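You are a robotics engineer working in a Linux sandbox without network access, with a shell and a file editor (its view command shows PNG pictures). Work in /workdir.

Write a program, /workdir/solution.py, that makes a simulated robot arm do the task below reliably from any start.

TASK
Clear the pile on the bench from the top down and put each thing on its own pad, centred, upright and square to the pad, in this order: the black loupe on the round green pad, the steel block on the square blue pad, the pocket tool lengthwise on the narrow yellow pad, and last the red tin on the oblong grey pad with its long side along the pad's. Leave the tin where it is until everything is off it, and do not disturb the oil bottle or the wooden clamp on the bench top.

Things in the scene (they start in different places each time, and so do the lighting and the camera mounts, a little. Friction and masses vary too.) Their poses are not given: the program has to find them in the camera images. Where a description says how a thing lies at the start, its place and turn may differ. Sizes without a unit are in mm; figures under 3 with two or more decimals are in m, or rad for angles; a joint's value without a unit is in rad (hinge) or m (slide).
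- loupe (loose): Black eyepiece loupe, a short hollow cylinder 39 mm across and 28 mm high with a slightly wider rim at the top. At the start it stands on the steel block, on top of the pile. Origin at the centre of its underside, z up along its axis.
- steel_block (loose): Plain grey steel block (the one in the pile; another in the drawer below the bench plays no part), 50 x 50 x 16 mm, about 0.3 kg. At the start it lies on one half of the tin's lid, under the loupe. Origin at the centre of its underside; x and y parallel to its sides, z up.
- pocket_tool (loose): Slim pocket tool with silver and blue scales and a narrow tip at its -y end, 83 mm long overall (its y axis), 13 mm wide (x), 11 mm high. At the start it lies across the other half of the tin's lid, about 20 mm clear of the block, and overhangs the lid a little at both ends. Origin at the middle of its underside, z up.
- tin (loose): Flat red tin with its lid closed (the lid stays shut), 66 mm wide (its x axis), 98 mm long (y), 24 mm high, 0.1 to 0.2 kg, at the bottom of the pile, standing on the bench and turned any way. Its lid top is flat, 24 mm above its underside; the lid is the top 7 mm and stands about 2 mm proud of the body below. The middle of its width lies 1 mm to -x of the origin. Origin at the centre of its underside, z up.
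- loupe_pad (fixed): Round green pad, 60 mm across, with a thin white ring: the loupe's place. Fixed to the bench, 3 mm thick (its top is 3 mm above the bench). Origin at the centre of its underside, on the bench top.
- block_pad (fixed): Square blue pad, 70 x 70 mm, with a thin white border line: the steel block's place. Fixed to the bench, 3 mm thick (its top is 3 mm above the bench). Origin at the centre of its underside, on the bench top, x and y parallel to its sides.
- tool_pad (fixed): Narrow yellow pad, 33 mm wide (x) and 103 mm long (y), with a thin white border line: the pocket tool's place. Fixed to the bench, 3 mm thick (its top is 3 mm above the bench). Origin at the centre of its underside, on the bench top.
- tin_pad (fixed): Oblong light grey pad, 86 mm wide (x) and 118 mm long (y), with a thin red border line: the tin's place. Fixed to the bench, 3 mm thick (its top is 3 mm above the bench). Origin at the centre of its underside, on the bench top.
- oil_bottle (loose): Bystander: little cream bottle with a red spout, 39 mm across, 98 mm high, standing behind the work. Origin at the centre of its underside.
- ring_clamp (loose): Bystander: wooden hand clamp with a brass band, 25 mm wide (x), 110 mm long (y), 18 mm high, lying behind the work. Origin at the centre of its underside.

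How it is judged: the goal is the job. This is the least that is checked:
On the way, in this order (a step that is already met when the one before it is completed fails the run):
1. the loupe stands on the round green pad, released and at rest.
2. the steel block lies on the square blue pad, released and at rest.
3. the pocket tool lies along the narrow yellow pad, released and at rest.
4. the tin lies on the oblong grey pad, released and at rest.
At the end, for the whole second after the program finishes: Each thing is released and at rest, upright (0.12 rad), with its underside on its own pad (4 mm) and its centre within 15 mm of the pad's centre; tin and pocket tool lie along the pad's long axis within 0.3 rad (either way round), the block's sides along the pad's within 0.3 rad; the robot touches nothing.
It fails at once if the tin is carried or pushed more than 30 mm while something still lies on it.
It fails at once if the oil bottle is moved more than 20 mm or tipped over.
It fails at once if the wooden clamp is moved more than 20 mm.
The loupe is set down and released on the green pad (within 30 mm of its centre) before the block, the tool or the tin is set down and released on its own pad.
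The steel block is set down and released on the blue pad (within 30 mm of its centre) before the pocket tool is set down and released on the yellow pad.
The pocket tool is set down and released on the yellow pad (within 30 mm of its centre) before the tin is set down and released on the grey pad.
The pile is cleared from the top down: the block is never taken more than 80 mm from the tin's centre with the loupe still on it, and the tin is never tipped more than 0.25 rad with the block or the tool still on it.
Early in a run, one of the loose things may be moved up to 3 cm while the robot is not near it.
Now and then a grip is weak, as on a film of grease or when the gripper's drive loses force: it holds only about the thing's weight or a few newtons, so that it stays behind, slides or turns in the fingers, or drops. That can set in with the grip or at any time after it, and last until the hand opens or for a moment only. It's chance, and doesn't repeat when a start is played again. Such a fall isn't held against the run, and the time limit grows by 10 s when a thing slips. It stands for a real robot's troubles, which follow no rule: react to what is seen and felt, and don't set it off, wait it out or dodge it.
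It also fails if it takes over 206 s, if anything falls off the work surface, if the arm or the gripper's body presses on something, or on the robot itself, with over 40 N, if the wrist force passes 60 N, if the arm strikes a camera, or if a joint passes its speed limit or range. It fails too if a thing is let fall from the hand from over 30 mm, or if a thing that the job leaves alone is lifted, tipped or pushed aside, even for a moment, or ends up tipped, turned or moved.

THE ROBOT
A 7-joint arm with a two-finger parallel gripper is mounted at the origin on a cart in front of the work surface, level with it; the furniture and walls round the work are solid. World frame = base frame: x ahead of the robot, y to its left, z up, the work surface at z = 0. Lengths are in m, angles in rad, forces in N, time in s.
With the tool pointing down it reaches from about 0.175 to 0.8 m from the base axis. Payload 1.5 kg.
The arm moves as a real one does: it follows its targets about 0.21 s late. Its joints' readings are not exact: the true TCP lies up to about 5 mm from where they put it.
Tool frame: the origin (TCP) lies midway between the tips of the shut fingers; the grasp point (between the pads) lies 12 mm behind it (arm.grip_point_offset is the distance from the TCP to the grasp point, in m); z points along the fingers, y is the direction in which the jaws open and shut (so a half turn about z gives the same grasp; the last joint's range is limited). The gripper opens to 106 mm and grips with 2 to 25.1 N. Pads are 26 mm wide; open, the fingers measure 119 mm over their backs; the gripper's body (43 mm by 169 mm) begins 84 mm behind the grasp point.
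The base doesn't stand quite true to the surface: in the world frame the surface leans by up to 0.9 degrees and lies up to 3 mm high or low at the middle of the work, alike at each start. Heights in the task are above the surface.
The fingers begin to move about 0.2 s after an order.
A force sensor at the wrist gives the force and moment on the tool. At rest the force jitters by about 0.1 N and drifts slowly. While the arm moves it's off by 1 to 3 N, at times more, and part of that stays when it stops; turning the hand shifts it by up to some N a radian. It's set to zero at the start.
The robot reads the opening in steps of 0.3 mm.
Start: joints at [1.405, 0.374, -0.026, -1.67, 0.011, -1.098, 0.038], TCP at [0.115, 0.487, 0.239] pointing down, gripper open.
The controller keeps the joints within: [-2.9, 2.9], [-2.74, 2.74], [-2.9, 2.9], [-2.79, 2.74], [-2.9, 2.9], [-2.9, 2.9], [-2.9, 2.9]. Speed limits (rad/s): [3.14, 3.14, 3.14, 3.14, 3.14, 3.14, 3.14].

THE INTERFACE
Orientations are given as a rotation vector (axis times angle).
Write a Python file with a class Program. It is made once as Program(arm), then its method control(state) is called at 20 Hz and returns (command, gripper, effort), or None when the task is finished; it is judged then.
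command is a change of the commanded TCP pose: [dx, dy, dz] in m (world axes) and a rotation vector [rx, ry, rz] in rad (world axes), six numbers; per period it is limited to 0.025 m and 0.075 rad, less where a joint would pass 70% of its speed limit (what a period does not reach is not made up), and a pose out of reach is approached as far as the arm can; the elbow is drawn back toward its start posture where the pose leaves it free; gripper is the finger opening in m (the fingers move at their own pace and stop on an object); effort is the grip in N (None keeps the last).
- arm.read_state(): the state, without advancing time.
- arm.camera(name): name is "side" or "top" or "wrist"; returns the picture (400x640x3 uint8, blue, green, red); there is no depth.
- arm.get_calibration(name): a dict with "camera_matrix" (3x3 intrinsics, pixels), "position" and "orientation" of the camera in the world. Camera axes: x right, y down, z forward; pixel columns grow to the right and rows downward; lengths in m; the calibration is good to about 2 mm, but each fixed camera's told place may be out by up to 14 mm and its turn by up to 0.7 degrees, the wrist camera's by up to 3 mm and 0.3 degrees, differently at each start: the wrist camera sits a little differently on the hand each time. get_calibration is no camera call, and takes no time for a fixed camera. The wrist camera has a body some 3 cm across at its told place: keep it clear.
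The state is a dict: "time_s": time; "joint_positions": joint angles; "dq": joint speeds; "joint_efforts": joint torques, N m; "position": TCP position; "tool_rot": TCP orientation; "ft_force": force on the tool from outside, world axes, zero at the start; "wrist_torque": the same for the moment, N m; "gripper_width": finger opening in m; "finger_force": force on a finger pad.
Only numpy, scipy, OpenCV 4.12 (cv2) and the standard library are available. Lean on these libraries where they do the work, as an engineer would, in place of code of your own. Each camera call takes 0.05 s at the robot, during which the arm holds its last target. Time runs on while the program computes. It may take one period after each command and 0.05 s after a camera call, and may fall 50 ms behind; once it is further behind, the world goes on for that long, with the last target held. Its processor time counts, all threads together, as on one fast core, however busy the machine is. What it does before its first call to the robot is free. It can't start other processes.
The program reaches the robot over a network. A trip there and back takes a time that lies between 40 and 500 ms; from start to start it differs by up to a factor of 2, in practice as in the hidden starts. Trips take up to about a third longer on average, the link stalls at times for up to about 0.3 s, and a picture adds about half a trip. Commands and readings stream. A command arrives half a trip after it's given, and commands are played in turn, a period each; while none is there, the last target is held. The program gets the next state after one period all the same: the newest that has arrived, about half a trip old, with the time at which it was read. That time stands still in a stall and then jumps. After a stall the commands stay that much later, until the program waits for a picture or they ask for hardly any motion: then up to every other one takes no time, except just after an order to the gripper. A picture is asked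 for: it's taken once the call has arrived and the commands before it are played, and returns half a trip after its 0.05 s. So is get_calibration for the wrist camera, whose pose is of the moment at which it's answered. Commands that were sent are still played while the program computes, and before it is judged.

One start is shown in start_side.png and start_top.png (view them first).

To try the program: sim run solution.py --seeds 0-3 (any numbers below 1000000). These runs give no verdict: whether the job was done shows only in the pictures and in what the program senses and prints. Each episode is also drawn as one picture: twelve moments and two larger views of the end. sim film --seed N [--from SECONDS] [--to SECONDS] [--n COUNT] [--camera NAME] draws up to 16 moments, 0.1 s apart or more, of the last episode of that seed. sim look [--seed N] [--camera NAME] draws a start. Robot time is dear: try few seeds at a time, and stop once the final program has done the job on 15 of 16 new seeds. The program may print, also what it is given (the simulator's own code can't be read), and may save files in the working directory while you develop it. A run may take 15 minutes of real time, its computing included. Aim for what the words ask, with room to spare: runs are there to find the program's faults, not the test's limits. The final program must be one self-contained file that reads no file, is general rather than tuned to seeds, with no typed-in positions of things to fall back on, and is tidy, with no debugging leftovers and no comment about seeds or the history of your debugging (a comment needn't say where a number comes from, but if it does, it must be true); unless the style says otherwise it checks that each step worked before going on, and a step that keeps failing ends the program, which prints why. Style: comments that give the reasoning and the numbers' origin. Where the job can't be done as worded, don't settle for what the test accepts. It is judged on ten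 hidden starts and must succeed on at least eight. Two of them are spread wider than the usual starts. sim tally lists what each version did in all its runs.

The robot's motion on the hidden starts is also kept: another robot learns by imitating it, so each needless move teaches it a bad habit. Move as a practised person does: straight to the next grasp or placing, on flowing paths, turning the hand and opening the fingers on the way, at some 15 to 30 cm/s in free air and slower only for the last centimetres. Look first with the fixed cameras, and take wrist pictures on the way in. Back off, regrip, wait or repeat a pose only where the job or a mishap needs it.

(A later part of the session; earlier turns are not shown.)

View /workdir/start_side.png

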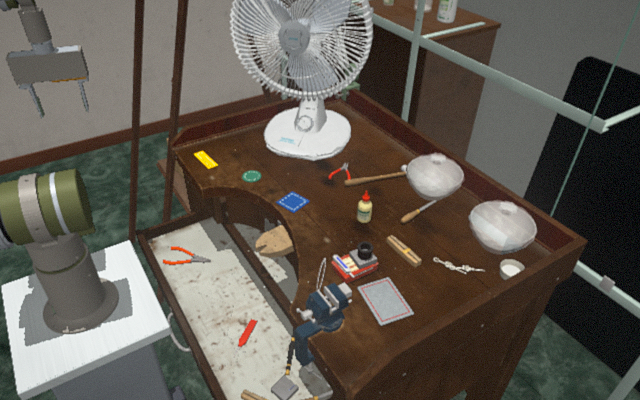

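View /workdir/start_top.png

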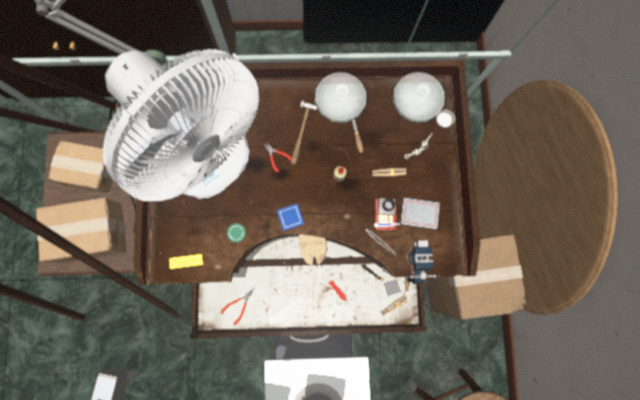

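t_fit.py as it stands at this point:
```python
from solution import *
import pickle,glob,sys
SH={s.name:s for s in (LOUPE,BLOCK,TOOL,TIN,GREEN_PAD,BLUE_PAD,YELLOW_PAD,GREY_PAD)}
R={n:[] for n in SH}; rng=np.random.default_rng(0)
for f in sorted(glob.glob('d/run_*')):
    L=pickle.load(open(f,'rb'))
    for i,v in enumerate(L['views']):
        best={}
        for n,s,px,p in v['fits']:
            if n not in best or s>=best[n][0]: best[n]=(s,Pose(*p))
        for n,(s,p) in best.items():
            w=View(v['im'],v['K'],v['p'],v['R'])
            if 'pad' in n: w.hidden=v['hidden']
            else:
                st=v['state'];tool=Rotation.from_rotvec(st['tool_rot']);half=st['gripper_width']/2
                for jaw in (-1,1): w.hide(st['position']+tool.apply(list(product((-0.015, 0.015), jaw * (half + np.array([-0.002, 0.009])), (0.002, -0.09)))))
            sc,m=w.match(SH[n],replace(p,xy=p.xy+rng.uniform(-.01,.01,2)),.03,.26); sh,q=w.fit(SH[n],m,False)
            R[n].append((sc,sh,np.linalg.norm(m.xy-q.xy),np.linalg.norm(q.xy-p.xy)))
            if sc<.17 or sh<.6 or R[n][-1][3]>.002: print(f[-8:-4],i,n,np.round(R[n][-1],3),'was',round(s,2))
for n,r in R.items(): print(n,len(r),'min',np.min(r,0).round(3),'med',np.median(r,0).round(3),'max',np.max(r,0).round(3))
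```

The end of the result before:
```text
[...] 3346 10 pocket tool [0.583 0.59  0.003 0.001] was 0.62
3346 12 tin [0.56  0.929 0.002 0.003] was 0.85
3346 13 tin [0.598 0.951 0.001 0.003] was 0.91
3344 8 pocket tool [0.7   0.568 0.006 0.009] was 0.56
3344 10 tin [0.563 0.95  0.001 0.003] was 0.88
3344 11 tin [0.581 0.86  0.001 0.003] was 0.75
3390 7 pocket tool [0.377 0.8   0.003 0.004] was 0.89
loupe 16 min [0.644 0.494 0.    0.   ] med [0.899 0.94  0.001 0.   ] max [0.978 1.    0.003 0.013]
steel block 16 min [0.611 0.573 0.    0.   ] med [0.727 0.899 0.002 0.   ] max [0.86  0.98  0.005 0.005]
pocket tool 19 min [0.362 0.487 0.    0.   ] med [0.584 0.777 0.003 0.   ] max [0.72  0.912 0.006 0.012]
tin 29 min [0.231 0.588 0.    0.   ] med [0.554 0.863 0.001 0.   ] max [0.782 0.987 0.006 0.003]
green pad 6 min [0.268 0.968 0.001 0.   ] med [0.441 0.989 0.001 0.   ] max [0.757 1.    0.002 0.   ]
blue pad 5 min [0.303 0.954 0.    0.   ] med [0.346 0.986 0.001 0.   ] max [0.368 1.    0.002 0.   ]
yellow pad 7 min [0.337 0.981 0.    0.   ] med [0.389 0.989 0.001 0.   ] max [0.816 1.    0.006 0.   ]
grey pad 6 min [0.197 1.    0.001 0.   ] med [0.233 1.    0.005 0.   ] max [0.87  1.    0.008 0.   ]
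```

```bash
cd /workdir; python3 - <<'E'
s=open('t_fit.py').read()
s=s.replace("'was',round(s,2))","""'was',round(s,2)); T.append(tile(w,SH[n],q,f[-8:-4]+f' {i} {sh:.2f}'))""").replace("R={n","""T=[]
def tile(w,sh,q,txt):
    px=w.visible_edges(sh,q)[1]; c=np.clip(px.mean(0).astype(int)-[80,95],0,[480,210]); o=cv2.resize(w.image[c[1]:c[1]+190,c[0]:c[0]+160],None,fx=2.4,fy=2.4,interpolation=cv2.INTER_CUBIC)
    for u in px: cv2.circle(o,tuple(((u-c+.5)*2.4).astype(int)),1,(255,0,255),-1)
    cv2.putText(o,txt,(5,20),0,.7,(0,255,255),2); return o
R={n""",1)
s+="""
T=T[:20]
while len(T)%5: T.append(0*T[0])
cv2.imwrite('m0.png',np.vstack([np.hstack(T[i:i+5]) for i in range(0,len(T),5)]))
"""
open('t_fit.py','w').write(s)
E
python3 t_fit.py >/dev/null
```

View /workdir/m0.png

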